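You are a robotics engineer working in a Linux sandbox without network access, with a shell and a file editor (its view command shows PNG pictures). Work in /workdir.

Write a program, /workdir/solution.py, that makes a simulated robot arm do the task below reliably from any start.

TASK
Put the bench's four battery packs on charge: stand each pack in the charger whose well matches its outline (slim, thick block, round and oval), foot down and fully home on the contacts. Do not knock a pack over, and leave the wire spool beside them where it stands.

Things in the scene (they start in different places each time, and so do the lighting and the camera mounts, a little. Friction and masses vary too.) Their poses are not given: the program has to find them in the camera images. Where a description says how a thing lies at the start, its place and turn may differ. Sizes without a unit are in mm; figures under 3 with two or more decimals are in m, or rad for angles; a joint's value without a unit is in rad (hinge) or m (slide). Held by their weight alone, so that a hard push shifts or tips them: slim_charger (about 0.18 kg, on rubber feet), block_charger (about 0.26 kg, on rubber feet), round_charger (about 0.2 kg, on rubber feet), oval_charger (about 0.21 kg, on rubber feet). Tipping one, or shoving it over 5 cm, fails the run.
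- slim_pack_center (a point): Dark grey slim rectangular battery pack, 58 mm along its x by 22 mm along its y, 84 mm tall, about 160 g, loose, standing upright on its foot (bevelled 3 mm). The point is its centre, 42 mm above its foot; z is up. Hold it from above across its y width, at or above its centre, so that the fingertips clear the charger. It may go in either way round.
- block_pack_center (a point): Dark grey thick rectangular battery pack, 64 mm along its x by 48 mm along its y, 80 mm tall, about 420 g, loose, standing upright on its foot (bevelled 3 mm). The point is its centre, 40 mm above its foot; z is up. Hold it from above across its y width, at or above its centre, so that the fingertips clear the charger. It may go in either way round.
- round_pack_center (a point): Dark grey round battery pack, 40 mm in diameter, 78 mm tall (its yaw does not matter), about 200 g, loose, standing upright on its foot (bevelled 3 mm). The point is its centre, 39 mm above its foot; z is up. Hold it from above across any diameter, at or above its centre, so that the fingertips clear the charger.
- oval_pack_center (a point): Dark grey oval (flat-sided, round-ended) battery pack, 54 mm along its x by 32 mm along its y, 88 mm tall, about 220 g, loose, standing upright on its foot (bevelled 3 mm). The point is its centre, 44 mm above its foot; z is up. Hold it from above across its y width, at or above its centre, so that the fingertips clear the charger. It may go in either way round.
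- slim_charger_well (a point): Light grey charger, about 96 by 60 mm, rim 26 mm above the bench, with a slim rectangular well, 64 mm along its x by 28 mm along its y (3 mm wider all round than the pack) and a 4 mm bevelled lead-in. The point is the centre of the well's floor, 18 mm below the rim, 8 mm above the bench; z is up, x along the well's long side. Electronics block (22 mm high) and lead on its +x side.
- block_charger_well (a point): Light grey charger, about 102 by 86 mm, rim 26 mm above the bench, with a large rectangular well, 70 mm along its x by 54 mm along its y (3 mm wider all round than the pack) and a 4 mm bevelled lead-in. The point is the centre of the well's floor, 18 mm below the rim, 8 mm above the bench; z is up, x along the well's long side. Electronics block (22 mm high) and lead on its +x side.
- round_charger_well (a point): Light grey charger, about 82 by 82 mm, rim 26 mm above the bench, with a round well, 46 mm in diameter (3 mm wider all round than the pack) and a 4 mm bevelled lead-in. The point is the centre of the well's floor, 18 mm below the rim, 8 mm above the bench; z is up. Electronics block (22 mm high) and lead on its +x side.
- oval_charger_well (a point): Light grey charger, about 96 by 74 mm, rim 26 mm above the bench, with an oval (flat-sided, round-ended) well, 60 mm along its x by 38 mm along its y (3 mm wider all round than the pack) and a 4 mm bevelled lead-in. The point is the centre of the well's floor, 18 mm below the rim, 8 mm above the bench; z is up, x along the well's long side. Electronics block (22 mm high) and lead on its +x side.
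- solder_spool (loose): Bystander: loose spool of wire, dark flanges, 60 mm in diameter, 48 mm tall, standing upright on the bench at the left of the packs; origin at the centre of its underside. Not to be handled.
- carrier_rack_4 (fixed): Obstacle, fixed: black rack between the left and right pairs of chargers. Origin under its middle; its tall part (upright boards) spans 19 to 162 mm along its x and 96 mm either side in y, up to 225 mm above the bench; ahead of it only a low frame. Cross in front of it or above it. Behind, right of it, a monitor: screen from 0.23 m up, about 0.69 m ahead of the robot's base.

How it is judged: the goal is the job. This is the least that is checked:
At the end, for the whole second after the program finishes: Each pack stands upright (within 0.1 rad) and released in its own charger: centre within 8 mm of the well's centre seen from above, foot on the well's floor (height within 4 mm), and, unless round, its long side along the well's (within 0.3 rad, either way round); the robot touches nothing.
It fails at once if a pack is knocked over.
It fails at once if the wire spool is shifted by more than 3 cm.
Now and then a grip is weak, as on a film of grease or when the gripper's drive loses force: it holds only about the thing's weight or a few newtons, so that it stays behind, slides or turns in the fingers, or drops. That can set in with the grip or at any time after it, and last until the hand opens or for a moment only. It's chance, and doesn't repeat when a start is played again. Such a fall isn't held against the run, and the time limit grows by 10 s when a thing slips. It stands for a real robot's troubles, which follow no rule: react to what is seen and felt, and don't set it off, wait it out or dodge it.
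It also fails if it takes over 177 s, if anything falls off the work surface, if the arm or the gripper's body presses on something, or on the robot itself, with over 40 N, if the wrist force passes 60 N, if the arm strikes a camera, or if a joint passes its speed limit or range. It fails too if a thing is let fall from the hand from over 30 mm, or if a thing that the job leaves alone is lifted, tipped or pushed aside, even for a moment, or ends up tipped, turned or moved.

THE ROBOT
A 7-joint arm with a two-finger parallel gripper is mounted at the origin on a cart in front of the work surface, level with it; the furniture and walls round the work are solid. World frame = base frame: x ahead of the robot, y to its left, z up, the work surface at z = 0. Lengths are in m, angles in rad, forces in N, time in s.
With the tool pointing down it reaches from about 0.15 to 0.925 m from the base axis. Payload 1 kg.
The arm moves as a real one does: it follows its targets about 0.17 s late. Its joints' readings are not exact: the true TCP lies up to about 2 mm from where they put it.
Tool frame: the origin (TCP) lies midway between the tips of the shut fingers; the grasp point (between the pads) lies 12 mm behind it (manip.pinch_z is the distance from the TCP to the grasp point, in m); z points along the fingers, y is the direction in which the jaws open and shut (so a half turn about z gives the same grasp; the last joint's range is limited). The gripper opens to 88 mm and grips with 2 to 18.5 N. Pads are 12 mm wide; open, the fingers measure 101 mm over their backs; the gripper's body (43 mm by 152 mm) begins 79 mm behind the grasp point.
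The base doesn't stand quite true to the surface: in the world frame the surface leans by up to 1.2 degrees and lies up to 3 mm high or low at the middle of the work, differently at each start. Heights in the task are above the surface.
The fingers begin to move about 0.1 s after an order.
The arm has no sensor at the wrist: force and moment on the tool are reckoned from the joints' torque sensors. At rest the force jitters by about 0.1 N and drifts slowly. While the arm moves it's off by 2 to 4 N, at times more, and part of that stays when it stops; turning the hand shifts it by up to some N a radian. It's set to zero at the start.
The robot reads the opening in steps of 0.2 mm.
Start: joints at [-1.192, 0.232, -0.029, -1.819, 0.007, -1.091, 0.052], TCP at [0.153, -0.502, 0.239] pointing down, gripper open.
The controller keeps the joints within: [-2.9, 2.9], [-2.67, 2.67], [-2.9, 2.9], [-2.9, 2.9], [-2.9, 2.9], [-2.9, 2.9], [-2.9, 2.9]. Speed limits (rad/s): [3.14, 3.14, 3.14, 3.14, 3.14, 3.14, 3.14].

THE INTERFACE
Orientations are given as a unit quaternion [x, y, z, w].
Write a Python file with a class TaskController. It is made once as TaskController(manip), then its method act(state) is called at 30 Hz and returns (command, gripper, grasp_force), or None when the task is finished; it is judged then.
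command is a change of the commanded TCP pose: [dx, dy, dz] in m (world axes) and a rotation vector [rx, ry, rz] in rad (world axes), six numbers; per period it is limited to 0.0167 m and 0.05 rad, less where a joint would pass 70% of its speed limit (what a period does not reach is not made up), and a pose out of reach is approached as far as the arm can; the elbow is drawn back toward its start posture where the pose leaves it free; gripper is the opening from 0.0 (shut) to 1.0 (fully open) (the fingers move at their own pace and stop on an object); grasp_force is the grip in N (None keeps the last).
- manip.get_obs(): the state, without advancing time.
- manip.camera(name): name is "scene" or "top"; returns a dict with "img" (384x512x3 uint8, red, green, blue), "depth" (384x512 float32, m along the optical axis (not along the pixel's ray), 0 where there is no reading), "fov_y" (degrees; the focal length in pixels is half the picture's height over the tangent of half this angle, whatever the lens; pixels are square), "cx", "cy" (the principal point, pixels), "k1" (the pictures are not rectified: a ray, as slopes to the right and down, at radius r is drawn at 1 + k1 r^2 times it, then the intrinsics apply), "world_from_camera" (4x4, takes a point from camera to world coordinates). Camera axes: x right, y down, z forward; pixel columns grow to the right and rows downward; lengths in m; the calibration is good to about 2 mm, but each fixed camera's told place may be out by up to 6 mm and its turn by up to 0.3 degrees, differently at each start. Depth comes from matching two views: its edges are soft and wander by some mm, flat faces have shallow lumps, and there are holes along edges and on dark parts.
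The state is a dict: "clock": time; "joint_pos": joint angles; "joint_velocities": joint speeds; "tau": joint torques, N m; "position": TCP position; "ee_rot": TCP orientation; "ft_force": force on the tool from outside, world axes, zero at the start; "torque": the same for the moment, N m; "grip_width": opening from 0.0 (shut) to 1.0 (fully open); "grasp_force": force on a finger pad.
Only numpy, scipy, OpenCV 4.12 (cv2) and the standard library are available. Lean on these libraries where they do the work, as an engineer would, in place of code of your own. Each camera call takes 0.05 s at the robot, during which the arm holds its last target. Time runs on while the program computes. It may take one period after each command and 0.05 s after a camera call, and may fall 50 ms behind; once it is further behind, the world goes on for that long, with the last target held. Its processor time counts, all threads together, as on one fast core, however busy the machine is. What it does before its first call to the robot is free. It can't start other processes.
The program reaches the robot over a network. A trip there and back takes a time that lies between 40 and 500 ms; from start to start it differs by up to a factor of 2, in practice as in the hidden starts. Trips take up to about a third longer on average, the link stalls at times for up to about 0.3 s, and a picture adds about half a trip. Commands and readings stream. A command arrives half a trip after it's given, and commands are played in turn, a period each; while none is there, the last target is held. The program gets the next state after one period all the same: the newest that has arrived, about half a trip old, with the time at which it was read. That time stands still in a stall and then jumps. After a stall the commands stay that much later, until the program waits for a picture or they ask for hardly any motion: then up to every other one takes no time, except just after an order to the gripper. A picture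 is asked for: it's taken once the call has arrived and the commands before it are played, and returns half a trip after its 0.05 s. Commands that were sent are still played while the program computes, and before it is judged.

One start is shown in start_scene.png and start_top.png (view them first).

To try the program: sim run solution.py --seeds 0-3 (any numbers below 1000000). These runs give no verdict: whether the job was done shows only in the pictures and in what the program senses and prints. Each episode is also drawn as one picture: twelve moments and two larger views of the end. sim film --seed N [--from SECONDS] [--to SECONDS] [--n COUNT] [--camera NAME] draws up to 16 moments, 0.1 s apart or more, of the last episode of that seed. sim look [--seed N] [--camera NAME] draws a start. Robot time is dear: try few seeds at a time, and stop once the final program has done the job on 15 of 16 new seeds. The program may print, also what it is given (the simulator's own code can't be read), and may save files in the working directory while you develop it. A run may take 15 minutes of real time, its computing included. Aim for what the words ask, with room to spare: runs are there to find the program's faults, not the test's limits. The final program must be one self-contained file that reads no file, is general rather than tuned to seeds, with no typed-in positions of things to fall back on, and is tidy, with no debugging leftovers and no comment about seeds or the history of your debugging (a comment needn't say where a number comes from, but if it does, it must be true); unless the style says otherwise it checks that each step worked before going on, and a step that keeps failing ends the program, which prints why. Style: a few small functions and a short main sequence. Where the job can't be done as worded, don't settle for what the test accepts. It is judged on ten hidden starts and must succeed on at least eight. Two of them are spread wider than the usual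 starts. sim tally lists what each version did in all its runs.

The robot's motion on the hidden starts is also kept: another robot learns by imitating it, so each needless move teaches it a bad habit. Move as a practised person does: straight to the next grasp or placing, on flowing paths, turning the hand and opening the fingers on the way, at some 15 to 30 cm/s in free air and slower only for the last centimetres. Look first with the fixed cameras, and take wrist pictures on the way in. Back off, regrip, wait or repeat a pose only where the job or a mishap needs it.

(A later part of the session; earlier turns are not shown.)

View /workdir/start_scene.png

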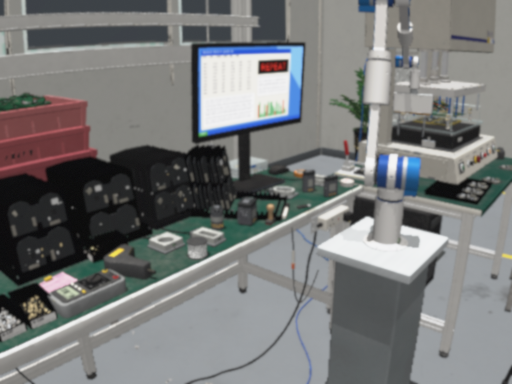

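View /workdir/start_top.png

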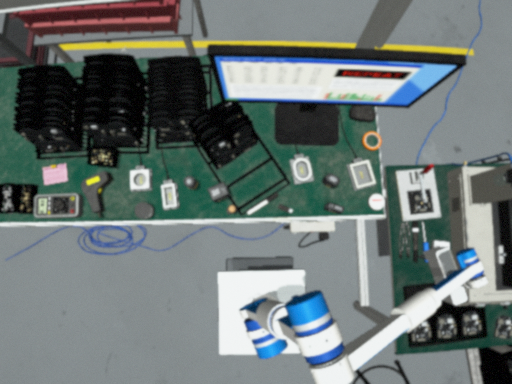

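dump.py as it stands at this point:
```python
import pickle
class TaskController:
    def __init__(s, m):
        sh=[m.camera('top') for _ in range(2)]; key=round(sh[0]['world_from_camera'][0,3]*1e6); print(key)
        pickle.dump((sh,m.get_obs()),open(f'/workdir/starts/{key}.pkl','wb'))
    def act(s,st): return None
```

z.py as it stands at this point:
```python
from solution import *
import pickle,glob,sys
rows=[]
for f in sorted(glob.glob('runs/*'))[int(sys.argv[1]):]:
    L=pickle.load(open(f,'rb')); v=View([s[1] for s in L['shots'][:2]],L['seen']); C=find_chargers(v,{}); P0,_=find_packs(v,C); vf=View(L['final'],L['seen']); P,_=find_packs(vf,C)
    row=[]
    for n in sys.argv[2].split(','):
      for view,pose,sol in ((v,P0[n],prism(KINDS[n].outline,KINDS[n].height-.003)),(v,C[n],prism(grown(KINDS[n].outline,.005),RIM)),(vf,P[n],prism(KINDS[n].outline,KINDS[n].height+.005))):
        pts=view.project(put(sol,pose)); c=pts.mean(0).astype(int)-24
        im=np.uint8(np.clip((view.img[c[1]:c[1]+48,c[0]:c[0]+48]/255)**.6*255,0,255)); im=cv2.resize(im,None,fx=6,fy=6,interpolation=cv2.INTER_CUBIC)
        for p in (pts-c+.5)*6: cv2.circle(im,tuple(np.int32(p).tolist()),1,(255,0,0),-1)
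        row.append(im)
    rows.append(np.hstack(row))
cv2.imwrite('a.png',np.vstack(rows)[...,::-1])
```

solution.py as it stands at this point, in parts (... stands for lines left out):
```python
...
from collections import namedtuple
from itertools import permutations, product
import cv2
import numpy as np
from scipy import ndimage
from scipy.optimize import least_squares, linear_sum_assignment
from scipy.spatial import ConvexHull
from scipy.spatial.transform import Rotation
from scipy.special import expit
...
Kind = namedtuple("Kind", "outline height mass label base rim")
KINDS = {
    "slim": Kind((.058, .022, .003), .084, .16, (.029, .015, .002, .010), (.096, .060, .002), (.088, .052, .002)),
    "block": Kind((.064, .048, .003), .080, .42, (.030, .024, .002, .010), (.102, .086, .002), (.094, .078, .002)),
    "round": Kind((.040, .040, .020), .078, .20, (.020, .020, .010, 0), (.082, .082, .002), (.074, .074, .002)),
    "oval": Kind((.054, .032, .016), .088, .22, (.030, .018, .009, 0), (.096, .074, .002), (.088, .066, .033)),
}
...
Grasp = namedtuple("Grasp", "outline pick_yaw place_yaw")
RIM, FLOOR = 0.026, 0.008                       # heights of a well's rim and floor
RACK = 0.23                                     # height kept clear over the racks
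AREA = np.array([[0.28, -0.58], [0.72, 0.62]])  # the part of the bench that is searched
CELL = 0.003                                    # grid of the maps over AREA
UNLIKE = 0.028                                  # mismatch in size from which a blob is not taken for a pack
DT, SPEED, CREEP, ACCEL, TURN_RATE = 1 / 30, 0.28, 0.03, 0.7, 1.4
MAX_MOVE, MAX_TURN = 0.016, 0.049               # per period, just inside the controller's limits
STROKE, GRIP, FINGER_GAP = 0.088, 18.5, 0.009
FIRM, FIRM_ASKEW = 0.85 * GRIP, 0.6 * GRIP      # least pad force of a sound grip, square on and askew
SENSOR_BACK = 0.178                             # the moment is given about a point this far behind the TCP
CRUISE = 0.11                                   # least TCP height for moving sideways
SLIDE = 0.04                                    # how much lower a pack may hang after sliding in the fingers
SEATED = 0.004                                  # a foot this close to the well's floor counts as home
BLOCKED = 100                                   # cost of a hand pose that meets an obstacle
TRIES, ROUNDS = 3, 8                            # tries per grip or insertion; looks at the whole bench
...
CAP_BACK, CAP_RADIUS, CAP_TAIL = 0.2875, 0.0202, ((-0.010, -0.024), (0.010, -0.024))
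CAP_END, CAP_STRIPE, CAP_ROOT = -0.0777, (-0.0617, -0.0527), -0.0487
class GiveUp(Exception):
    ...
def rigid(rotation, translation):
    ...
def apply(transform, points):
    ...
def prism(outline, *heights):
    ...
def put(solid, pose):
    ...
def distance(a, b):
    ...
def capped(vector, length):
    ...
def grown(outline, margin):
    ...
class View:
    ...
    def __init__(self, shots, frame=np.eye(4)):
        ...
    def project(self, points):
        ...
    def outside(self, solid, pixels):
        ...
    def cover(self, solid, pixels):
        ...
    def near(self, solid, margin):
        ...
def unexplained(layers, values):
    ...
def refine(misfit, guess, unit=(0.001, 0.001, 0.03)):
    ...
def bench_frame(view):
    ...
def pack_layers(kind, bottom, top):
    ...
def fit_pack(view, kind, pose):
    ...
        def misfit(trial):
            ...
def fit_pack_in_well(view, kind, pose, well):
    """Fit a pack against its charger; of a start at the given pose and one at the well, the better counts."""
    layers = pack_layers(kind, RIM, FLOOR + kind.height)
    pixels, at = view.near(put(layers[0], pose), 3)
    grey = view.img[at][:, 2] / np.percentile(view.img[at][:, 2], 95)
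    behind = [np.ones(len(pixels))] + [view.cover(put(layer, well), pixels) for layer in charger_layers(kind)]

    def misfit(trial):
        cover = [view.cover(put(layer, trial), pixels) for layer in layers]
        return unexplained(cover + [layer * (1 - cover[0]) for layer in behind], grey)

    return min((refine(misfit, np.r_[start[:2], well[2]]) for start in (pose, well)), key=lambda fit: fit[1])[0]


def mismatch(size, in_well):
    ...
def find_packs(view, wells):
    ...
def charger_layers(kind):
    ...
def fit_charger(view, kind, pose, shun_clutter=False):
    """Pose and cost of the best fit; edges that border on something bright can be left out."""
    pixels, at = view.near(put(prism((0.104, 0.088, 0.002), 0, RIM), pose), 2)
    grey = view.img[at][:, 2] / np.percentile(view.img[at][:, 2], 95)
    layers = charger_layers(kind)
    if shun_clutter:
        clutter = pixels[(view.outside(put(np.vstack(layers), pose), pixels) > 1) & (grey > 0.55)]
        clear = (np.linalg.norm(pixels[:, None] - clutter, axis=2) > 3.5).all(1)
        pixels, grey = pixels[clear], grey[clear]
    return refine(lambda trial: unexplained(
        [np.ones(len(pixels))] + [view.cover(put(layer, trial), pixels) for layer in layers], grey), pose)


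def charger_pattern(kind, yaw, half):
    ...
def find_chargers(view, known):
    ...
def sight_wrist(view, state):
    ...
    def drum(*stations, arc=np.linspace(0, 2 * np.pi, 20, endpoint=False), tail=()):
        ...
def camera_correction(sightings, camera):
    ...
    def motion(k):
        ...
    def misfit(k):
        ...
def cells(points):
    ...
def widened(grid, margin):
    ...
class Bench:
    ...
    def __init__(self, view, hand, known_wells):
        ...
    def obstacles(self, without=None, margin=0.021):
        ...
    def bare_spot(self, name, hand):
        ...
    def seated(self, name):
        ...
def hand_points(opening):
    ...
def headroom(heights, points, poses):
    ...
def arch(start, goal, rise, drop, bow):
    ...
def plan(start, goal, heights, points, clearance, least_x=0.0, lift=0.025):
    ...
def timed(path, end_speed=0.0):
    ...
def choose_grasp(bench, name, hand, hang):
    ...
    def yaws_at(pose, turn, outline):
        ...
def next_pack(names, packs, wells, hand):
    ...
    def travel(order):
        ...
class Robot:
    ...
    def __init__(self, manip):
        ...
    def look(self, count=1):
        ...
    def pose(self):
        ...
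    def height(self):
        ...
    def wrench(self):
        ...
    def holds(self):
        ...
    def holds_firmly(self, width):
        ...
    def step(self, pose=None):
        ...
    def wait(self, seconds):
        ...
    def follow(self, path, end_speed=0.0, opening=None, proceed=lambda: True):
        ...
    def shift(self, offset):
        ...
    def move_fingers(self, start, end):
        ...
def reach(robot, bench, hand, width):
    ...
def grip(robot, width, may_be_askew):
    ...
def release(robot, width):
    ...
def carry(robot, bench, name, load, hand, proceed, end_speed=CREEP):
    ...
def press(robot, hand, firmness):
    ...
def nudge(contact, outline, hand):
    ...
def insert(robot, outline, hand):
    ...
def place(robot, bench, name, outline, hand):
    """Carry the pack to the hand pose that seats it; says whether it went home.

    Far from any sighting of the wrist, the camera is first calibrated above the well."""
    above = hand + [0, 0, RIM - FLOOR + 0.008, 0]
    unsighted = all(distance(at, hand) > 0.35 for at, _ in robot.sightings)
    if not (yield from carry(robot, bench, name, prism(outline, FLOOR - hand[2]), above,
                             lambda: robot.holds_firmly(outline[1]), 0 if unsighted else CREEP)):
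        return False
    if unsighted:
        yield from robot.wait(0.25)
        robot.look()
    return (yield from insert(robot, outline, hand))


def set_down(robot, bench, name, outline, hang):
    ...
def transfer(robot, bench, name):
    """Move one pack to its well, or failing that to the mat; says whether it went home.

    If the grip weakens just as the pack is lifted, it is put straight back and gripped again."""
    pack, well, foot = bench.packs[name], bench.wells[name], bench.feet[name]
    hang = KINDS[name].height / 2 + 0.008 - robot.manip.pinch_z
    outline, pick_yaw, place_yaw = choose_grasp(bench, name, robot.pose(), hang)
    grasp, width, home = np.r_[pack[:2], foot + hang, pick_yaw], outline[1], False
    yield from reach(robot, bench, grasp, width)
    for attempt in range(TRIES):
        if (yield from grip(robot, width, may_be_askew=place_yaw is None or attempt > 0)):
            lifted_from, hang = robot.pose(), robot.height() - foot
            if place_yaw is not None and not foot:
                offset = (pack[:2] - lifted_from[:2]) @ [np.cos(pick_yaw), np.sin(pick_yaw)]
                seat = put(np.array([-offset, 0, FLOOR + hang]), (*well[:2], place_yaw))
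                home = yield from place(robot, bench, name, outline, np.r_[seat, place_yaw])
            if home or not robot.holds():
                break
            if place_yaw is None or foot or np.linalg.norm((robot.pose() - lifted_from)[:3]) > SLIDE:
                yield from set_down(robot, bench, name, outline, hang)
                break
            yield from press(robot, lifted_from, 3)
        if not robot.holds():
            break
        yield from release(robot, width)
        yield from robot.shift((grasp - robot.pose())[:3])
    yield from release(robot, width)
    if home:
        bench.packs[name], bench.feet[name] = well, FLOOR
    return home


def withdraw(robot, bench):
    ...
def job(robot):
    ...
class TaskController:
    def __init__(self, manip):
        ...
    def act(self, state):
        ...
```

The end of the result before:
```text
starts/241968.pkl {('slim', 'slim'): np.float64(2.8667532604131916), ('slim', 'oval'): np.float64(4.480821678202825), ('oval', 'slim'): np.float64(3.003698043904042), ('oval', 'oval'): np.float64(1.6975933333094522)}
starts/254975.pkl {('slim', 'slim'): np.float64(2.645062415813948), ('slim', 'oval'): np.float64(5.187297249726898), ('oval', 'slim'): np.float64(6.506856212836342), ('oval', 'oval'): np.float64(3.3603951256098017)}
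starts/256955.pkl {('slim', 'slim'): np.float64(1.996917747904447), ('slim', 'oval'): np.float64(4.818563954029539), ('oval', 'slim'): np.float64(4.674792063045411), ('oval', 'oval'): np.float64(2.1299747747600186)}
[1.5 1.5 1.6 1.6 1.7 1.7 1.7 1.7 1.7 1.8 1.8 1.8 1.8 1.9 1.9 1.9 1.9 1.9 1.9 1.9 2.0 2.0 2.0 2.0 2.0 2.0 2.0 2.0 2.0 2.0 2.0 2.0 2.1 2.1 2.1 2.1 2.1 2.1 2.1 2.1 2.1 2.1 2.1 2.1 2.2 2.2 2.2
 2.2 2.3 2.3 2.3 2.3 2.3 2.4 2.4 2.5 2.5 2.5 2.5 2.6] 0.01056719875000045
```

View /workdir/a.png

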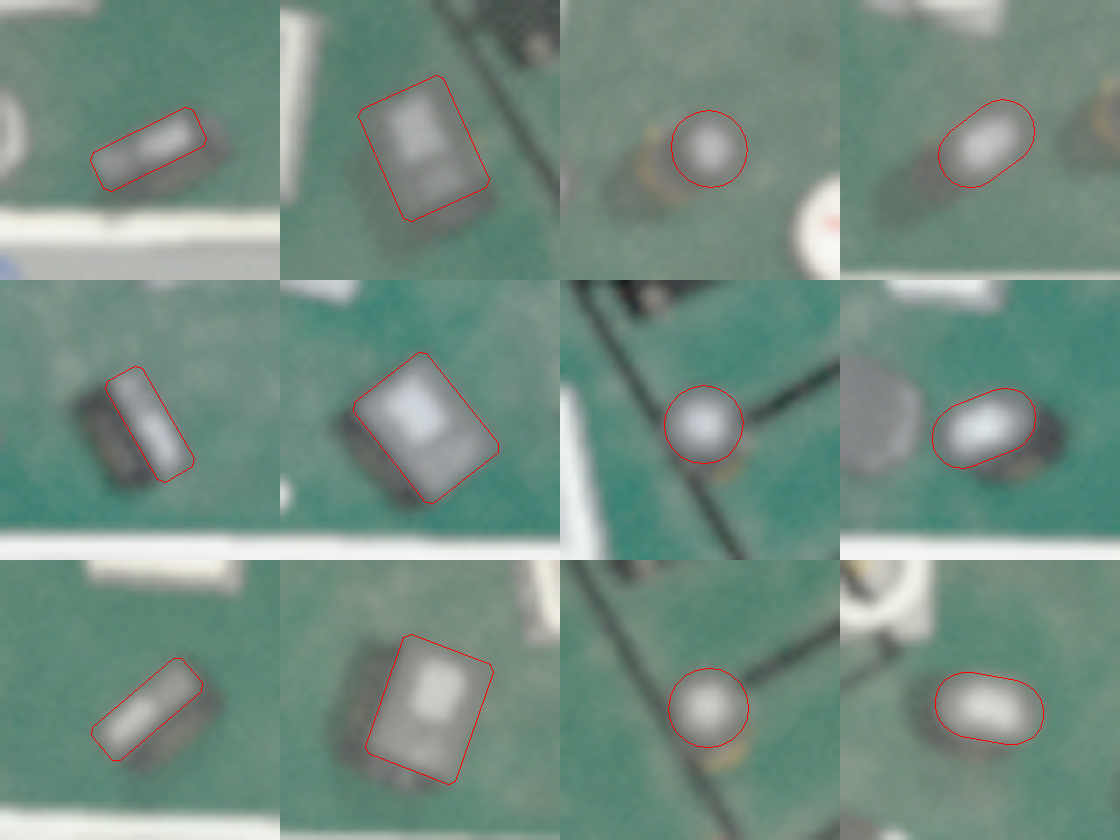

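```bash
cd /workdir && cat solution.py hook.py > dev.py; awk 'length>120{print FNR": "length}' solution.py; python -m pyflakes solution.py; sim run solution.py --seeds 400-405 | grep -v -e printed: -e drawn
```

```text
seed 400: ran (31.25 s, 1.0 s of it while the program computed)
  peaks (forces smoothed over 0.04 s; joint_speed as a share of its limit): {'wrist_N': 14.94, 'joint_speed': 0.49}
    All four packs are seen home.
seed 401: ran (35.63 s, 0.83 s of it while the program computed)
  peaks (forces smoothed over 0.04 s; joint_speed as a share of its limit): {'wrist_N': 17.47, 'joint_speed': 0.56}
    All four packs are seen home.
seed 402: ran (61.92 s, 2.24 s of it while the program computed)
  peaks (forces smoothed over 0.04 s; joint_speed as a share of its limit): {'wrist_N': 12.8, 'joint_speed': 0.49}
    The slim pack is not home; looking again.
    The slim pack is not home; looking again.
    All four packs are seen home.
seed 403: ran (31.37 s, 0.95 s of it while the program computed)
  peaks (forces smoothed over 0.04 s; joint_speed as a share of its limit): {'wrist_N': 20.61, 'joint_speed': 0.51}
    All four packs are seen home.
seed 404: ran (34.19 s, 1.02 s of it while the program computed)
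  peaks (forces smoothed over 0.04 s; joint_speed as a share of its limit): {'wrist_N': 15.45, 'joint_speed': 0.4}
    All four packs are seen home.
seed 405: ran (36.01 s, 0.94 s of it while the program computed)
  peaks (forces smoothed over 0.04 s; joint_speed as a share of its limit): {'wrist_N': 22.85, 'joint_speed': 0.51}
    All four packs are seen home.
6 run
```

```bash
cd /workdir && sim film --seed 402 --from 2 --to 60 --n 16 --camera scene; sim run solution.py --seeds 406-410 | grep -v -e printed: -e drawn
```

```text
picture: /workdir/pics/part_3_402.png
seed 406: ran (48.02 s, 1.5 s of it while the program computed)
  peaks (forces smoothed over 0.04 s; joint_speed as a share of its limit): {'wrist_N': 15.69, 'joint_speed': 0.38}
    The slim pack is not home; looking again.
    All four packs are seen home.
seed 407: ran (32.87 s, 0.9 s of it while the program computed)
  peaks (forces smoothed over 0.04 s; joint_speed as a share of its limit): {'wrist_N': 15.9, 'joint_speed': 0.33}
    All four packs are seen home.
seed 408: ran (33.47 s, 0.95 s of it while the program computed)
  peaks (forces smoothed over 0.04 s; joint_speed as a share of its limit): {'wrist_N': 20.29, 'joint_speed': 0.37}
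    All four packs are seen home.
seed 409: ran (34.9 s, 0.93 s of it while the program computed)
  peaks (forces smoothed over 0.04 s; joint_speed as a share of its limit): {'wrist_N': 14.97, 'joint_speed': 0.47}
    All four packs are seen home.
seed 410: ran (32.2 s, 0.83 s of it while the program computed)
  peaks (forces smoothed over 0.04 s; joint_speed as a share of its limit): {'wrist_N': 17.2, 'joint_speed': 0.52}
    All four packs are seen home.
5 run
```

View /workdir/pics/part_3_402.png

```bash
cd /workdir && sim run dump.py --seeds 402,406 | grep -A1 printed; python off2.py | sed 's/np.float64//g' | grep -v runs | tail -2
```

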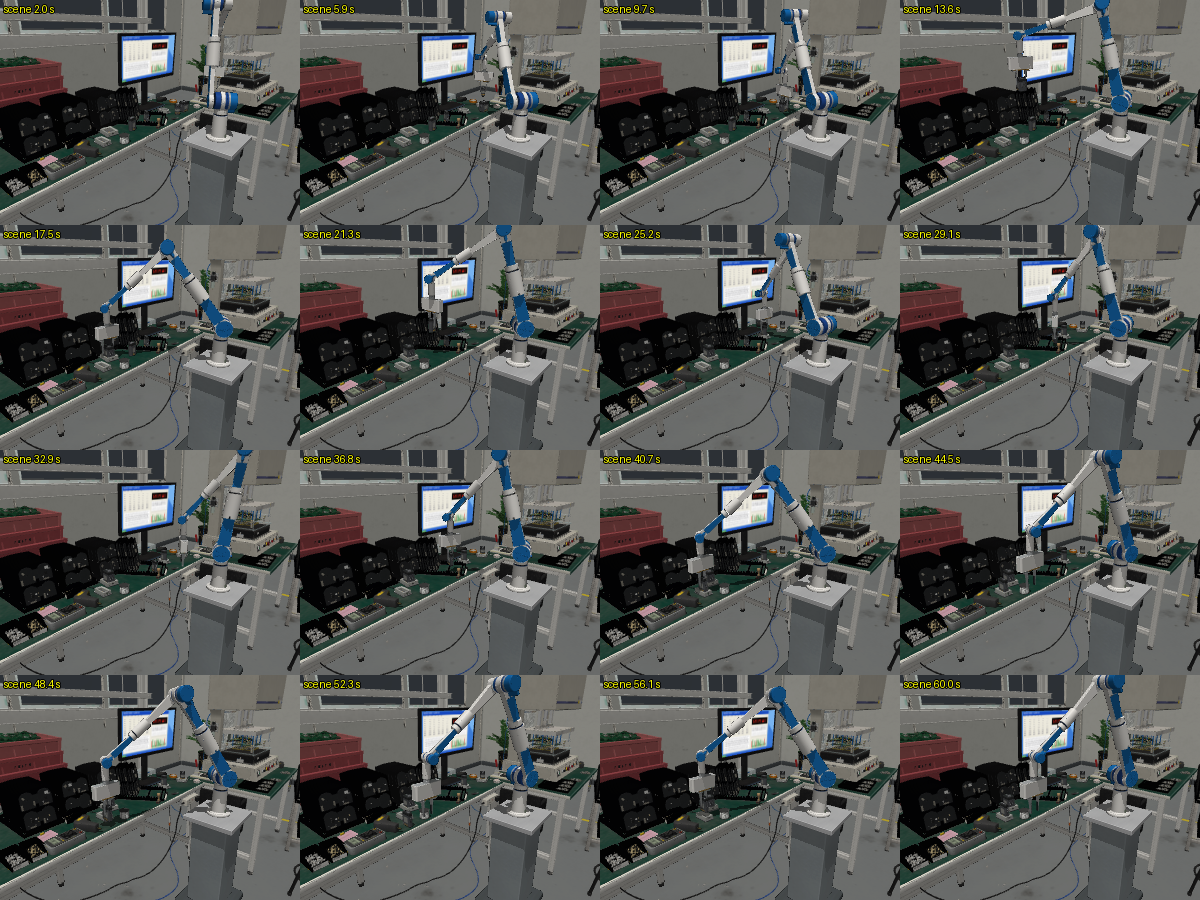

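```text
  printed:
    247577
--
  printed:
    285447
285447 4 margin 16 worst 11 []
247577 4 margin 11 worst 17 [('differs', 'round'), ('slim', 'askew')]
```

```bash
cd /workdir && sim run dev.py --seeds 402 | grep -v drawn; ls pics/*406*
```

```text
seed 402: ran (78.18 s, 3.78 s of it while the program computed)
  peaks (forces smoothed over 0.04 s; joint_speed as a share of its limit): {'wrist_N': 16.3, 'joint_speed': 0.5}
  printed:
    {'slim': [25.7, -410.2, 0.0], 'block': [-127.9, -664.7, 0.0], 'round': [-81.1, 204.3, 0.0], 'oval': [-49.9, 409.4, 0.0]}
    7.6 press 9 left 0.3
    17.2 press 9 left -1.4
    24.5 press 9 left 0.8
    30.6 press 3 left 0.3
    The slim pack is not home; looking again.
    {'slim': [-16.0, -450.8, 0.0], 'block': [-0.2, -3.2, 8.0], 'round': [1.4, -0.2, 8.0], 'oval': [1.4, -2.1, 8.0]}
    40.2 press 9 left -0.1
    {'slim': [-2.7, -8.4, 8.0], 'block': [-0.5, -3.3, 8.0], 'round': [1.4, -0.2, 8.0], 'oval': [1.4, -2.1, 8.0]}
    49.1 press 3 left 0.5
    The slim pack is not home; looking again.
    {'slim': [-84.1, 11.6, 0.0], 'block': [-0.4, -3.0, 8.0], 'round': [1.5, -0.3, 8.0], 'oval': [1.4, -2.1, 8.9]}
    56.9 press 9 left -0.1
    {'slim': [-2.9, -8.1, 8.0], 'block': [-0.5, -3.1, 8.0], 'round': [1.5, -0.2, 8.0], 'oval': [1.4, -2.0, 9.3]}
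    65.5 press 3 left 2.6
    The slim pack is not home; looking again.
    {'slim': [-82.1, 19.7, 0.0], 'block': [-0.5, -2.9, 8.0], 'round': [1.4, -0.1, 8.0], 'oval': [1.3, -2.0, 8.0]}
    73.3 press 9 left 0.0
    {'slim': [-2.6, -7.2, 8.0], 'block': [-0.6, -3.5, 8.0], 'round': [1.5, -0.3, 8.0], 'oval': [1.4, -2.6, 8.8]}
    All four packs are seen home.
    end 75.4
1 run
pics/film_135_406.png
```

```bash
cd /workdir && python z.py -1 slim,block && python - <<'E'
import cv2,numpy as np
a=cv2.imread('a.png'); cv2.imwrite('a.png',np.vstack([a[:,:864],a[:,864:]]))
from solution import *
import pickle,glob
np.set_printoptions(precision=1,suppress=True,linewidth=190,floatmode='fixed')
import solution as S
fw=S.fit_pack_in_well
def spy(v,k,p,w):
    r=fw(v,k,p,w); n=[n for n in KINDS if KINDS[n] is k][0]
    D.setdefault(n,[]).append(np.r_[w[1]*1e3,put(np.r_[(p-w)[:2],0],(0,0,-w[2]))[:2]*1e3,put(np.r_[(r-w)[:2],0],(0,0,-w[2]))[:2]*1e3]); return r
S.fit_pack_in_well=spy; D={}
for f in sorted(glob.glob('runs/*'))[8:]:
    L=pickle.load(open(f,'rb')); C=find_chargers(View([s[1] for s in L['shots'][:2]],L['seen']),{}); find_packs(View(L['final'],L['seen']),C)
for n in D:
    d=np.array(D[n]); d=d[d[:,0].argsort()]; print(n,'maxabs',abs(d).max(0))
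    if n=='slim': print(d)
E
```

View /workdir/a.png

View /workdir/pics/film_135_406.png

```text
slim maxabs [494.8   7.9  18.3   5.0  23.3]
[[-390.3    0.7    1.0   -2.5   -0.7]
 [-382.6    0.2    2.1   -0.5   -0.1]
 [-382.6   -0.2    3.5   -0.5    0.0]
 [-272.7   -3.7    4.2   -1.2    0.3]
 [-192.3   -4.7    3.1   -2.1   -2.3]
 [-192.2    0.6    0.8    0.7   -0.8]
 [-192.2    0.1    1.2    0.2   -1.2]
 [-190.6   -7.2    7.1   -3.2    1.2]
 [-190.6   -7.9    2.4   -5.0    0.5]
 [-159.8   -3.2   -3.3    1.4   -0.6]
 [ 232.6    0.1   -1.4    2.9    0.6]
 [ 253.4   -1.6   -2.8   -1.7   -4.4]
 [ 258.4   -0.9   -2.5    1.3    1.2]
 [ 306.0   -3.6   -0.9    0.6    0.6]
 [ 319.8    1.3   -1.4    0.3   -2.6]
 [ 323.7   -2.4   -1.4    2.1   -0.6]
 [ 369.1   -1.2   -1.6    0.4   -1.6]
 [ 402.3   -0.5    0.3    0.2   -1.0]
 [ 438.4   -5.8   -1.7   -3.3   -1.3]
 [ 465.3   -2.5    0.4   -1.2   -1.8]
 [ 467.6   -3.0    0.4   -0.3   -1.4]
 [ 479.2   -3.6   -2.4   -0.7   -2.7]
 [ 483.0   -1.2   -1.9    1.3   -2.1]
 [ 494.8   -5.3  -18.3   -3.2  -23.3]]
block maxabs [514.3   7.1   7.6   3.4   3.5]
round maxabs [487.1   4.5   4.7   2.6   3.8]
oval maxabs [507.6   7.3   4.8   5.4   2.3]
```

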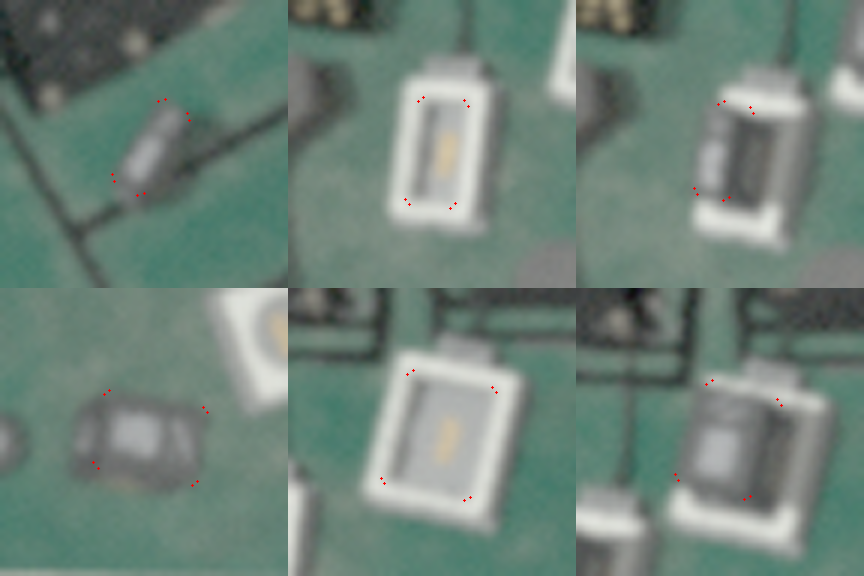

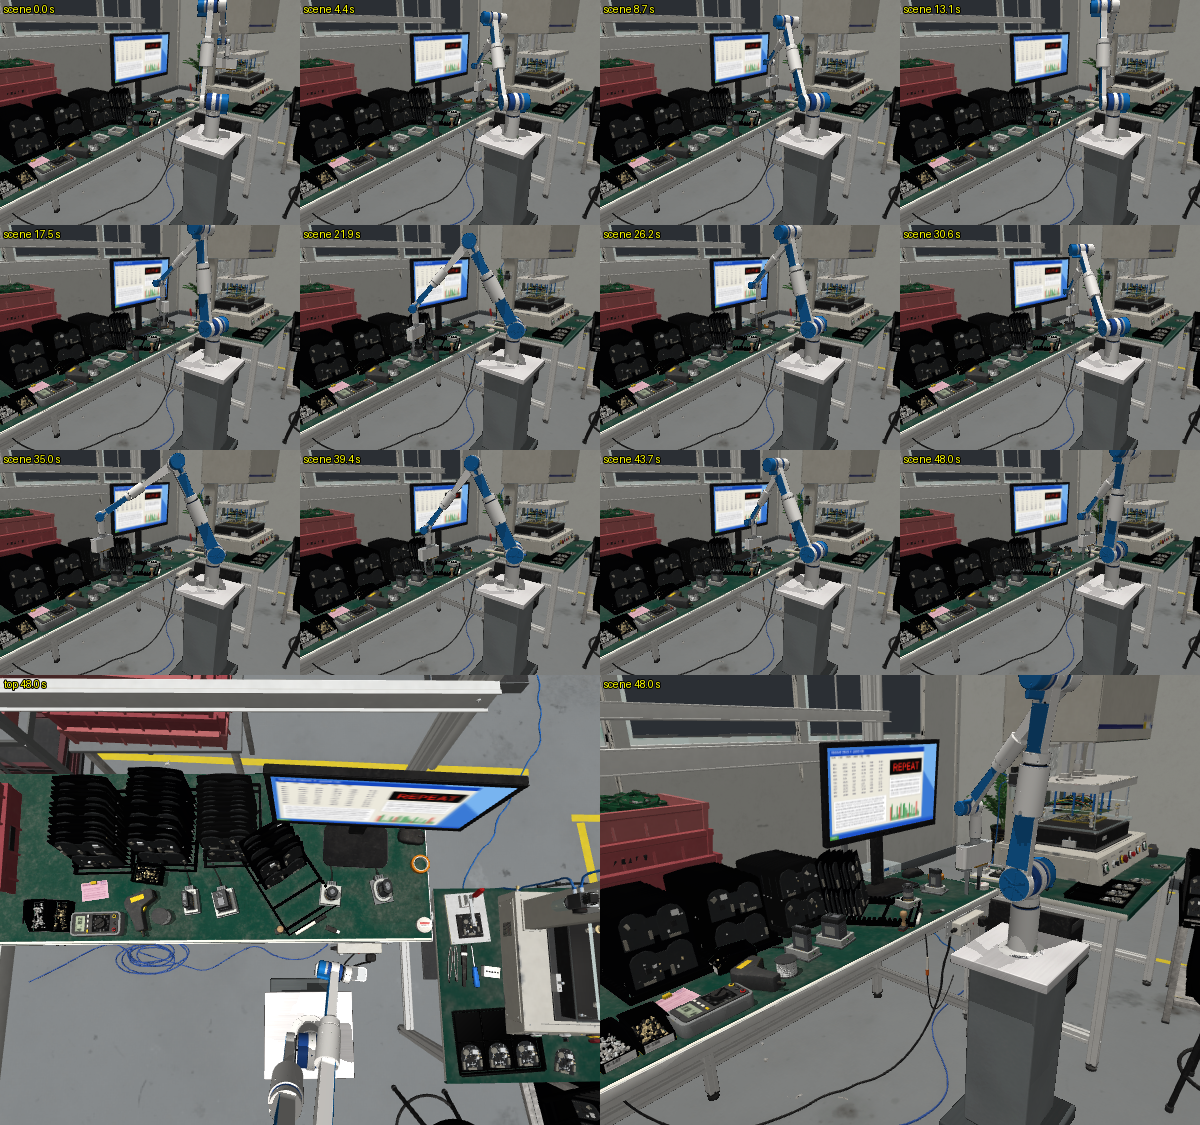

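```bash
cd /workdir && cat > j.py <<'E'
from solution import *
import pickle,glob
import solution as S
np.set_printoptions(precision=3,suppress=True,linewidth=190)
f=sorted(glob.glob('runs/*'))[-1]; L=pickle.load(open(f,'rb')); print(f,len(L['shots']))
v=View([s[1] for s in L['shots'][:2]],L['seen']); C=find_chargers(v,{}); print(C, v.pose[:3,3])
vf=View(L['final'],L['seen']); C2=find_chargers(vf,C); print(C2); P,F=find_packs(vf,C); print(P,F)
k=KINDS['slim']; row=[]
c=vf.project(np.r_[C['slim'][:2],.04]).astype(int)-22
for view in (v,vf):
    im=cv2.resize(np.uint8(view.img[c[1]:c[1]+44,c[0]:c[0]+44]),None,fx=10,fy=10,interpolation=cv2.INTER_CUBIC)
    h=cv2.resize(cv2.applyColorMap(np.uint8(np.clip(view.height/.12,0,1)*255),cv2.COLORMAP_JET)[c[1]:c[1]+44,c[0]:c[0]+44,::-1],None,fx=10,fy=10,interpolation=0)
    for I in (im,h):
      for sol,p,col in ((charger_layers(k)[1],C['slim'],(0,0,255)),(prism(k.outline,.092),C['slim'],(0,255,0)),(prism(k.outline,.092),P['slim'],(255,0,0))):
        cv2.polylines(I,[cv2.convexHull(np.int32((view.project(put(sol,p))-c+.5)*10))],True,col)
    row.append(np.vstack([im,h]))
cv2.imwrite('a.png',np.hstack(row)[...,::-1])
E
python j.py
```

View /workdir/a.png

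```text
runs/r031_247577.pkl 24
{'slim': array([ 0.468,  0.495, -0.062]), 'block': array([ 0.546,  0.381, -0.186]), 'round': array([ 0.494, -0.389, -1.234]), 'oval': array([ 0.52 , -0.158, -0.156])} [0.265 0.053 1.383]
{}
{'slim': array([ 0.463,  0.472, -0.217]), 'block': array([ 0.546,  0.377, -0.262]), 'round': array([ 0.496, -0.39 , -1.285]), 'oval': array([ 0.521, -0.16 , -0.117])} {'slim': 0.008, 'block': 0.008, 'round': 0.008, 'oval': np.float64(0.008847712250629872)}
```

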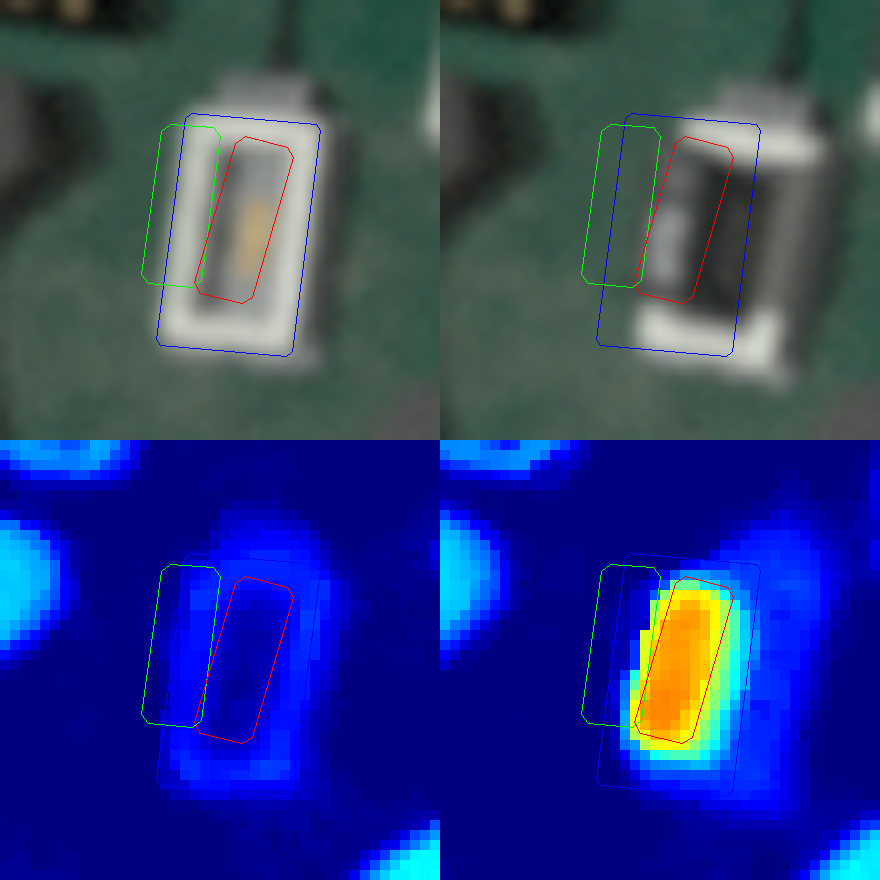

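```bash
cd /workdir && cat > i.py <<'E'
from solution import *
import pickle,glob
import solution as S
np.set_printoptions(precision=1,suppress=True,linewidth=190,floatmode='fixed')
def alt(view,kind,pose,well,wt,wd,margin=3):
    layers = pack_layers(kind, RIM, FLOOR + kind.height)
    pixels, at = view.near(put(layers[0], pose), margin)
    red,green,blue = view.img[at].T / np.percentile(view.img[at][:, 2], 95)
    colour=np.c_[blue,wt*(green-red)]
    tall = expit((view.height[at] - FLOOR- kind.height + 0.012) / 0.004)
    behind = [np.ones(len(pixels))] + [view.cover(put(layer, well), pixels) for layer in charger_layers(kind)]
    def misfit(trial):
        cover = [view.cover(put(layer, trial), pixels) for layer in layers]
        return np.r_[unexplained(cover + [layer * (1 - cover[0]) for layer in behind], colour).ravel(),wd*(cover[1]-tall)]
    return min((refine(misfit, np.r_[start[:2], well[2]]) for start in (pose, well)), key=lambda fit: fit[1])[0]
opts=[(0,0),(2,0),(4,0),(0,.1),(3,.1),(3,.2)]
def spy(v,k,p,w):
    n=[n for n in KINDS if KINDS[n] is k][0]
    D.setdefault(n,[]).append([distance(p,w)*1e3]+[distance(alt(v,k,p,w,*o),w)*1e3 for o in opts]); return p
S.fit_pack_in_well=spy; D={}
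for f in sorted(glob.glob('runs/*'))[8:]:
    L=pickle.load(open(f,'rb')); C=find_chargers(View([s[1] for s in L['shots'][:2]],L['seen']),{}); fin=L['final']
    if 'r031' in f: fin=[s[1] for s in L['shots'] if 40.5<s[2]['clock']<45][:2]; print(len(fin))
    find_packs(View(fin,L['seen']),C)
for n in D:
    d=np.array(D[n]); print(n,'max',d.max(0),'mean',d.mean(0),'last',d[-1])
D={}
for f in sorted(glob.glob('runs/*'))[:8]:
    L=pickle.load(open(f,'rb')); sh=[s[1] for s in L['shots'][:2] if s[0]=='top']; B=bench_frame(View(sh)); C=find_chargers(View(sh,B),{})
    try: find_packs(View(L['final'],B),C)
    except Exception as e: print(f,repr(e))
print(np.array(D['slim']))
E
python i.py
```

```text
2
slim max [10.1  8.9  6.8  5.4  7.5  5.4  5.6] mean [3.5 2.5 2.3 2.2 2.4 2.2 2.3] last [4.0 8.9 6.8 5.1 7.5 5.2 4.4]
block max [9.2 4.2 4.5 4.8 4.5 4.9 5.2] mean [4.1 1.9 1.8 1.8 1.8 1.8 1.8] last [3.5 3.3 3.5 3.6 3.3 3.5 3.5]
round max [4.9 3.9 3.9 3.8 3.8 3.8 3.7] mean [3.2 1.8 1.8 1.8 1.8 1.8 1.8] last [1.9 1.4 1.4 1.5 1.3 1.3 1.3]
oval max [8.0 5.4 5.4 5.5 5.5 5.5 5.7] mean [3.4 2.1 2.1 2.2 2.1 2.1 2.1] last [2.3 2.5 2.5 2.8 2.4 2.5 2.5]
[[ 1.3  3.5  3.6  3.6  3.5  3.6  3.6]
 [ 2.5  2.5  2.8  3.1  2.7  3.0  3.1]
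 [ 5.7  2.4  2.4  2.4  2.4  2.4  2.6]
 [ 5.8  1.9  1.9  1.9  2.1  2.0  2.4]
 [ 3.6  5.3  5.3  5.3  5.0  5.1  4.7]
 [ 7.4  1.0  1.1  1.6  2.0  2.0  2.9]
 [13.4  8.5  9.0  9.3  8.9  9.3  9.7]
 [ 4.4  1.6  1.8  2.1  1.7  2.0  2.2]]
```

```bash
cd /workdir && cat > j2.py <<'E'
from solution import *
import pickle,glob
f=sorted(glob.glob('runs/*'))[6]; L=pickle.load(open(f,'rb')); print(f,L.keys(),[(s[0],round(s[2]['clock'],1)) for s in L['shots']], L['log'][-1][0]['clock'])
sh=[s[1] for s in L['shots'][:2] if s[0]=='top']; B=bench_frame(View(sh)); v=View(sh,B); C=find_chargers(v,{})
vf=View(L['final'],B); P,F=find_packs(vf,C); print(C,P,F,sep='\n')
k=KINDS['slim']; row=[]
c=vf.project(np.r_[C['slim'][:2],.04]).astype(int)-22
for view in (v,vf):
    im=cv2.resize(np.uint8(view.img[c[1]:c[1]+44,c[0]:c[0]+44]),None,fx=10,fy=10,interpolation=cv2.INTER_CUBIC)
    h=cv2.resize(cv2.applyColorMap(np.uint8(np.clip(view.height/.12,0,1)*255),cv2.COLORMAP_JET)[c[1]:c[1]+44,c[0]:c[0]+44,::-1],None,fx=10,fy=10,interpolation=0)
    for I in (im,h):
      for sol,p,col in ((charger_layers(k)[1],C['slim'],(0,0,255)),(prism(k.outline,.092),C['slim'],(0,255,0)),(prism(k.outline,.092),P['slim'],(255,0,0))):
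        cv2.polylines(I,[cv2.convexHull(np.int32((view.project(put(sol,p))-c+.5)*10))],True,col)
    row.append(np.vstack([im,h]))
cv2.imwrite('a.png',np.hstack(row)[...,::-1])
E
python j2.py
```

View /workdir/a.png

```text
runs/r006_265777.pkl dict_keys(['shots', 'log', 'final', 'final_scene', 'seen', 'sight']) [('top', 0.1), ('top', 0.3), ('top', 3.8), ('top', 7.6), ('top', 10.0), ('top', 17.8), ('top', 20.5), ('top', 23.9), ('top', 26.2), ('top', 29.1), ('top', 29.3)] 28.8417
{'slim': array([ 0.51349695, -0.4105338 , -0.23271256]), 'block': array([0.51612292, 0.28469846, 0.00991581]), 'round': array([ 0.53838312, -0.06247866, -1.55342068]), 'oval': array([ 0.46228903,  0.41087463, -0.21725294])}
{'slim': array([ 0.50518734, -0.4086822 , -0.23388556]), 'block': array([0.51640924, 0.28654232, 0.01804996]), 'round': array([0.36766122, 0.26266456, 1.36771744]), 'oval': array([ 0.45620143,  0.41003823, -0.13731741])}
{'slim': 0.008, 'block': 0.008, 'round': 0.0, 'oval': np.float64(0.008789073772444617)}
```

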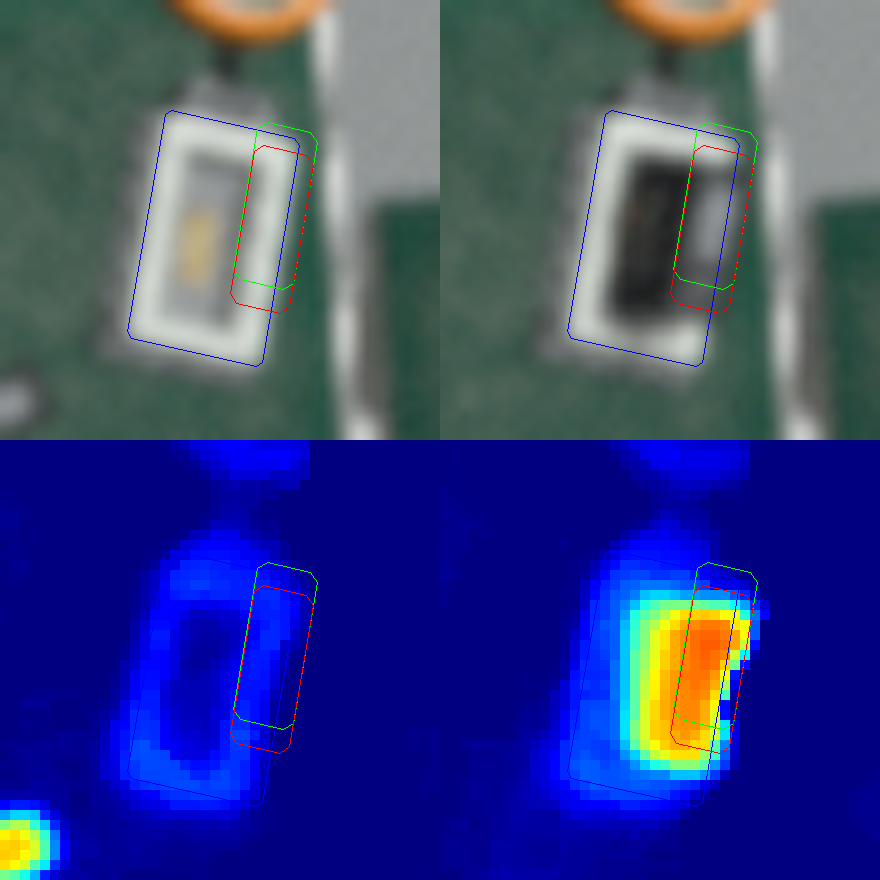

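```bash
cd /workdir && python - <<'E'
s=open('solution.py').read()
def r(a,b):
    global s
    assert s.count(a)==1,a
    s=s.replace(a,b)
r('''    grey = view.img[at][:, 2] / np.percentile(view.img[at][:, 2], 95)
    behind = [np.ones''','''    red, green, blue = view.img[at].T / np.percentile(view.img[at][:, 2], 95)
    colour = np.c_[3 * (green - red), blue]
    tall = expit((view.height[at] - FLOOR - kind.height + 0.012) / 0.004)
    behind = [np.ones''')
r('''        return unexplained(cover + [layer * (1 - cover[0]) for layer in behind], grey)
''','''        rest = unexplained(cover + [layer * (1 - cover[0]) for layer in behind], colour)
        return np.r_[rest.ravel(), 0.1 * (cover[1] - tall)]
''')
r('''0 if unsighted else CREEP)):
        return False
''','''0 if unsighted else CREEP)):
        print(f"The grip on the {name} pack weakened.")
        return False
''')
r('''    yield from reach(robot, bench, grasp, width)
''','''    if foot or place_yaw is None:
        print(f"The {name} pack {'sits badly in its well' if foot else 'needs a regrip'}; it goes to the mat first.")
    yield from reach(robot, bench, grasp, width)
''')
open('solution.py','w').write(s)
E
cat solution.py hook.py > dev.py; awk 'length>120{print FNR": "length}' solution.py; python -m pyflakes solution.py; python off2.py | sed 's/np.float64//g' | grep runs | tail -8; sim run solution.py --seeds 402 | grep -v -e printed: -e drawn
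```

```text
runs/r024_248580.pkl 4 margin 23 worst 5 [(1.2), (2.7), (2.1), (1.0)]
runs/r025_239841.pkl 4 margin 18 worst 10 [(2.2), (3.3), (3.3), (2.5)]
runs/r026_284796.pkl 4 margin 22 worst 6 [(2.0), (0.6), (1.5), (1.4)]
runs/r027_253088.pkl 4 margin 19 worst 9 [(0.3), (0.3), (1.1), (1.4)]
runs/r028_253088.pkl 4 margin 21 worst 7 [(0.3), (0.4), (1.0), (1.3)]
runs/r029_264169.pkl 4 margin 22 worst 6 [(2.6), (0.7), (1.3), (0.3)]
runs/r030_247422.pkl 4 margin 20 worst 8 [(1.3), (1.0), (0.3), (2.1)]
runs/r031_247577.pkl 4 margin 19 worst 9 [(23.2), (3.8), (1.5), (2.9)]
seed 402: ran (44.26 s, 1.55 s of it while the program computed)
  peaks (forces smoothed over 0.04 s; joint_speed as a share of its limit): {'wrist_N': 18.35, 'joint_speed': 0.49}
    The slim pack needs a regrip; it goes to the mat first.
    The slim pack is not home; looking again.
    All four packs are seen home.
1 run
```

```bash
cd /workdir && sim run solution.py --seeds 500-505 | grep -v -e printed: -e drawn
```

```text
seed 500: ran (35.58 s, 0.87 s of it while the program computed)
  peaks (forces smoothed over 0.04 s; joint_speed as a share of its limit): {'wrist_N': 16.64, 'joint_speed': 0.46}
    All four packs are seen home.
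seed 501: ran (37.7 s, 0.92 s of it while the program computed)
  peaks (forces smoothed over 0.04 s; joint_speed as a share of its limit): {'wrist_N': 22.87, 'joint_speed': 0.48}
    All four packs are seen home.
seed 502: ran (34.28 s, 0.84 s of it while the program computed)
  peaks (forces smoothed over 0.04 s; joint_speed as a share of its limit): {'wrist_N': 23.03, 'joint_speed': 0.49}
    All four packs are seen home.
seed 503: ran (33.87 s, 1.0 s of it while the program computed)
  peaks (forces smoothed over 0.04 s; joint_speed as a share of its limit): {'wrist_N': 13.83, 'joint_speed': 0.44}
    All four packs are seen home.
seed 504: ran (34.04 s, 0.84 s of it while the program computed)
  peaks (forces smoothed over 0.04 s; joint_speed as a share of its limit): {'wrist_N': 17.85, 'joint_speed': 0.4}
    All four packs are seen home.
seed 505: ran (34.13 s, 0.96 s of it while the program computed)
  peaks (forces smoothed over 0.04 s; joint_speed as a share of its limit): {'wrist_N': 16.86, 'joint_speed': 0.48}
    All four packs are seen home.
6 run
```

```bash
cd /workdir && sim run solution.py --seeds 506-510 | grep -v -e printed: -e drawn
```

```text
seed 506: ran (38.06 s, 0.93 s of it while the program computed)
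  peaks (forces smoothed over 0.04 s; joint_speed as a share of its limit): {'wrist_N': 20.63, 'joint_speed': 0.45}
    All four packs are seen home.
seed 507: ran (31.85 s, 0.97 s of it while the program computed)
  peaks (forces smoothed over 0.04 s; joint_speed as a share of its limit): {'wrist_N': 14.2, 'joint_speed': 0.54}
    All four packs are seen home.
seed 508: ran (35.9 s, 0.89 s of it while the program computed)
  peaks (forces smoothed over 0.04 s; joint_speed as a share of its limit): {'wrist_N': 19.2, 'joint_speed': 0.4}
    The grip on the round pack weakened.
    All four packs are seen home.
seed 509: ran (33.41 s, 0.89 s of it while the program computed)
  peaks (forces smoothed over 0.04 s; joint_speed as a share of its limit): {'wrist_N': 18.38, 'joint_speed': 0.51}
    All four packs are seen home.
seed 510: ran (37.15 s, 0.97 s of it while the program computed)
  peaks (forces smoothed over 0.04 s; joint_speed as a share of its limit): {'wrist_N': 17.91, 'joint_speed': 0.49}
    The grip on the round pack weakened.
    All four packs are seen home.
5 run
```

```bash
cd /workdir && sim run solution.py --seeds 511-515 | grep -v -e printed: -e drawn; sim tally | tail -2; python - <<'E'
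import cv2,glob,numpy as np
t=[]
for s in range(500,516):
    im=cv2.imread(sorted(glob.glob(f'pics/film_*_{s}.png'))[-1])[850:945,140:440]
    im=cv2.resize(np.uint8((im/255)**.7*255),None,fx=2.2,fy=2.2,interpolation=cv2.INTER_CUBIC); cv2.putText(im,str(s),(4,18),0,.6,(0,255,255),2); t.append(im)
cv2.imwrite('a.png',np.vstack([np.hstack(t[i:i+2]) for i in range(0,16,2)]))
E
```

View /workdir/a.png

```text
seed 511: ran (36.6 s, 1.02 s of it while the program computed)
  peaks (forces smoothed over 0.04 s; joint_speed as a share of its limit): {'wrist_N': 22.17, 'joint_speed': 0.41}
    All four packs are seen home.
seed 512: ran (37.29 s, 1.33 s of it while the program computed)
  peaks (forces smoothed over 0.04 s; joint_speed as a share of its limit): {'wrist_N': 17.54, 'joint_speed': 0.5}
    The grip on the round pack weakened.
    The round pack is not home; looking again.
    All four packs are seen home.
seed 513: ran (38.64 s, 0.91 s of it while the program computed)
  peaks (forces smoothed over 0.04 s; joint_speed as a share of its limit): {'wrist_N': 20.07, 'joint_speed': 0.54}
    All four packs are seen home.
seed 514: ran (34.42 s, 0.9 s of it while the program computed)
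  peaks (forces smoothed over 0.04 s; joint_speed as a share of its limit): {'wrist_N': 18.28, 'joint_speed': 0.44}
    All four packs are seen home.
seed 515: ran (32.86 s, 0.98 s of it while the program computed)
  peaks (forces smoothed over 0.04 s; joint_speed as a share of its limit): {'wrist_N': 24.22, 'joint_speed': 0.3}
    All four packs are seen home.
5 run
version 18, dev.py: 1 runs, on seeds 402; peak wrist force 16 N, highest fall 0 mm, largest shift of a thing to be left alone 0 mm
version 19, solution.py as it stands: 17 runs, on seeds 402,500-515; peak wrist force 24 N, highest fall 0 mm, largest shift of a thing to be left alone 0 mm
```

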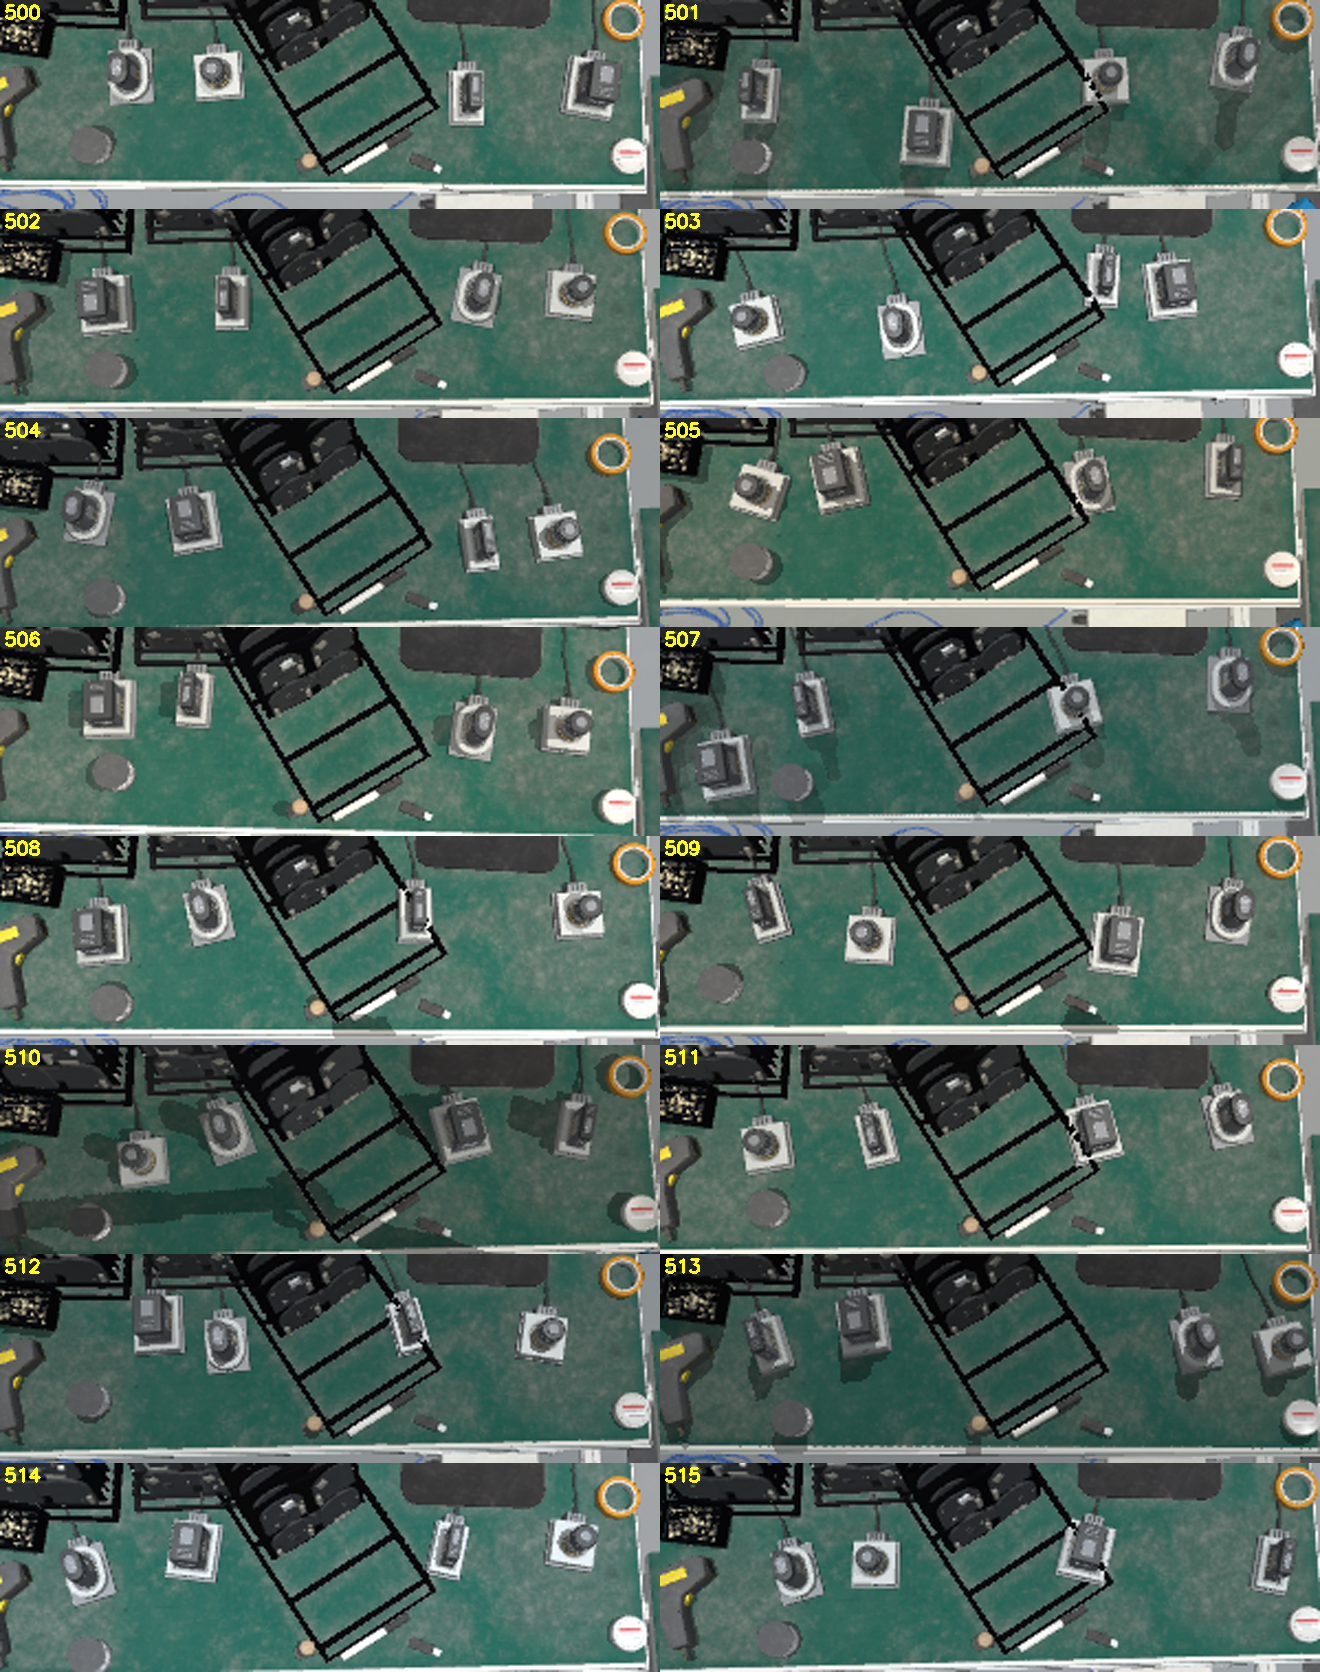

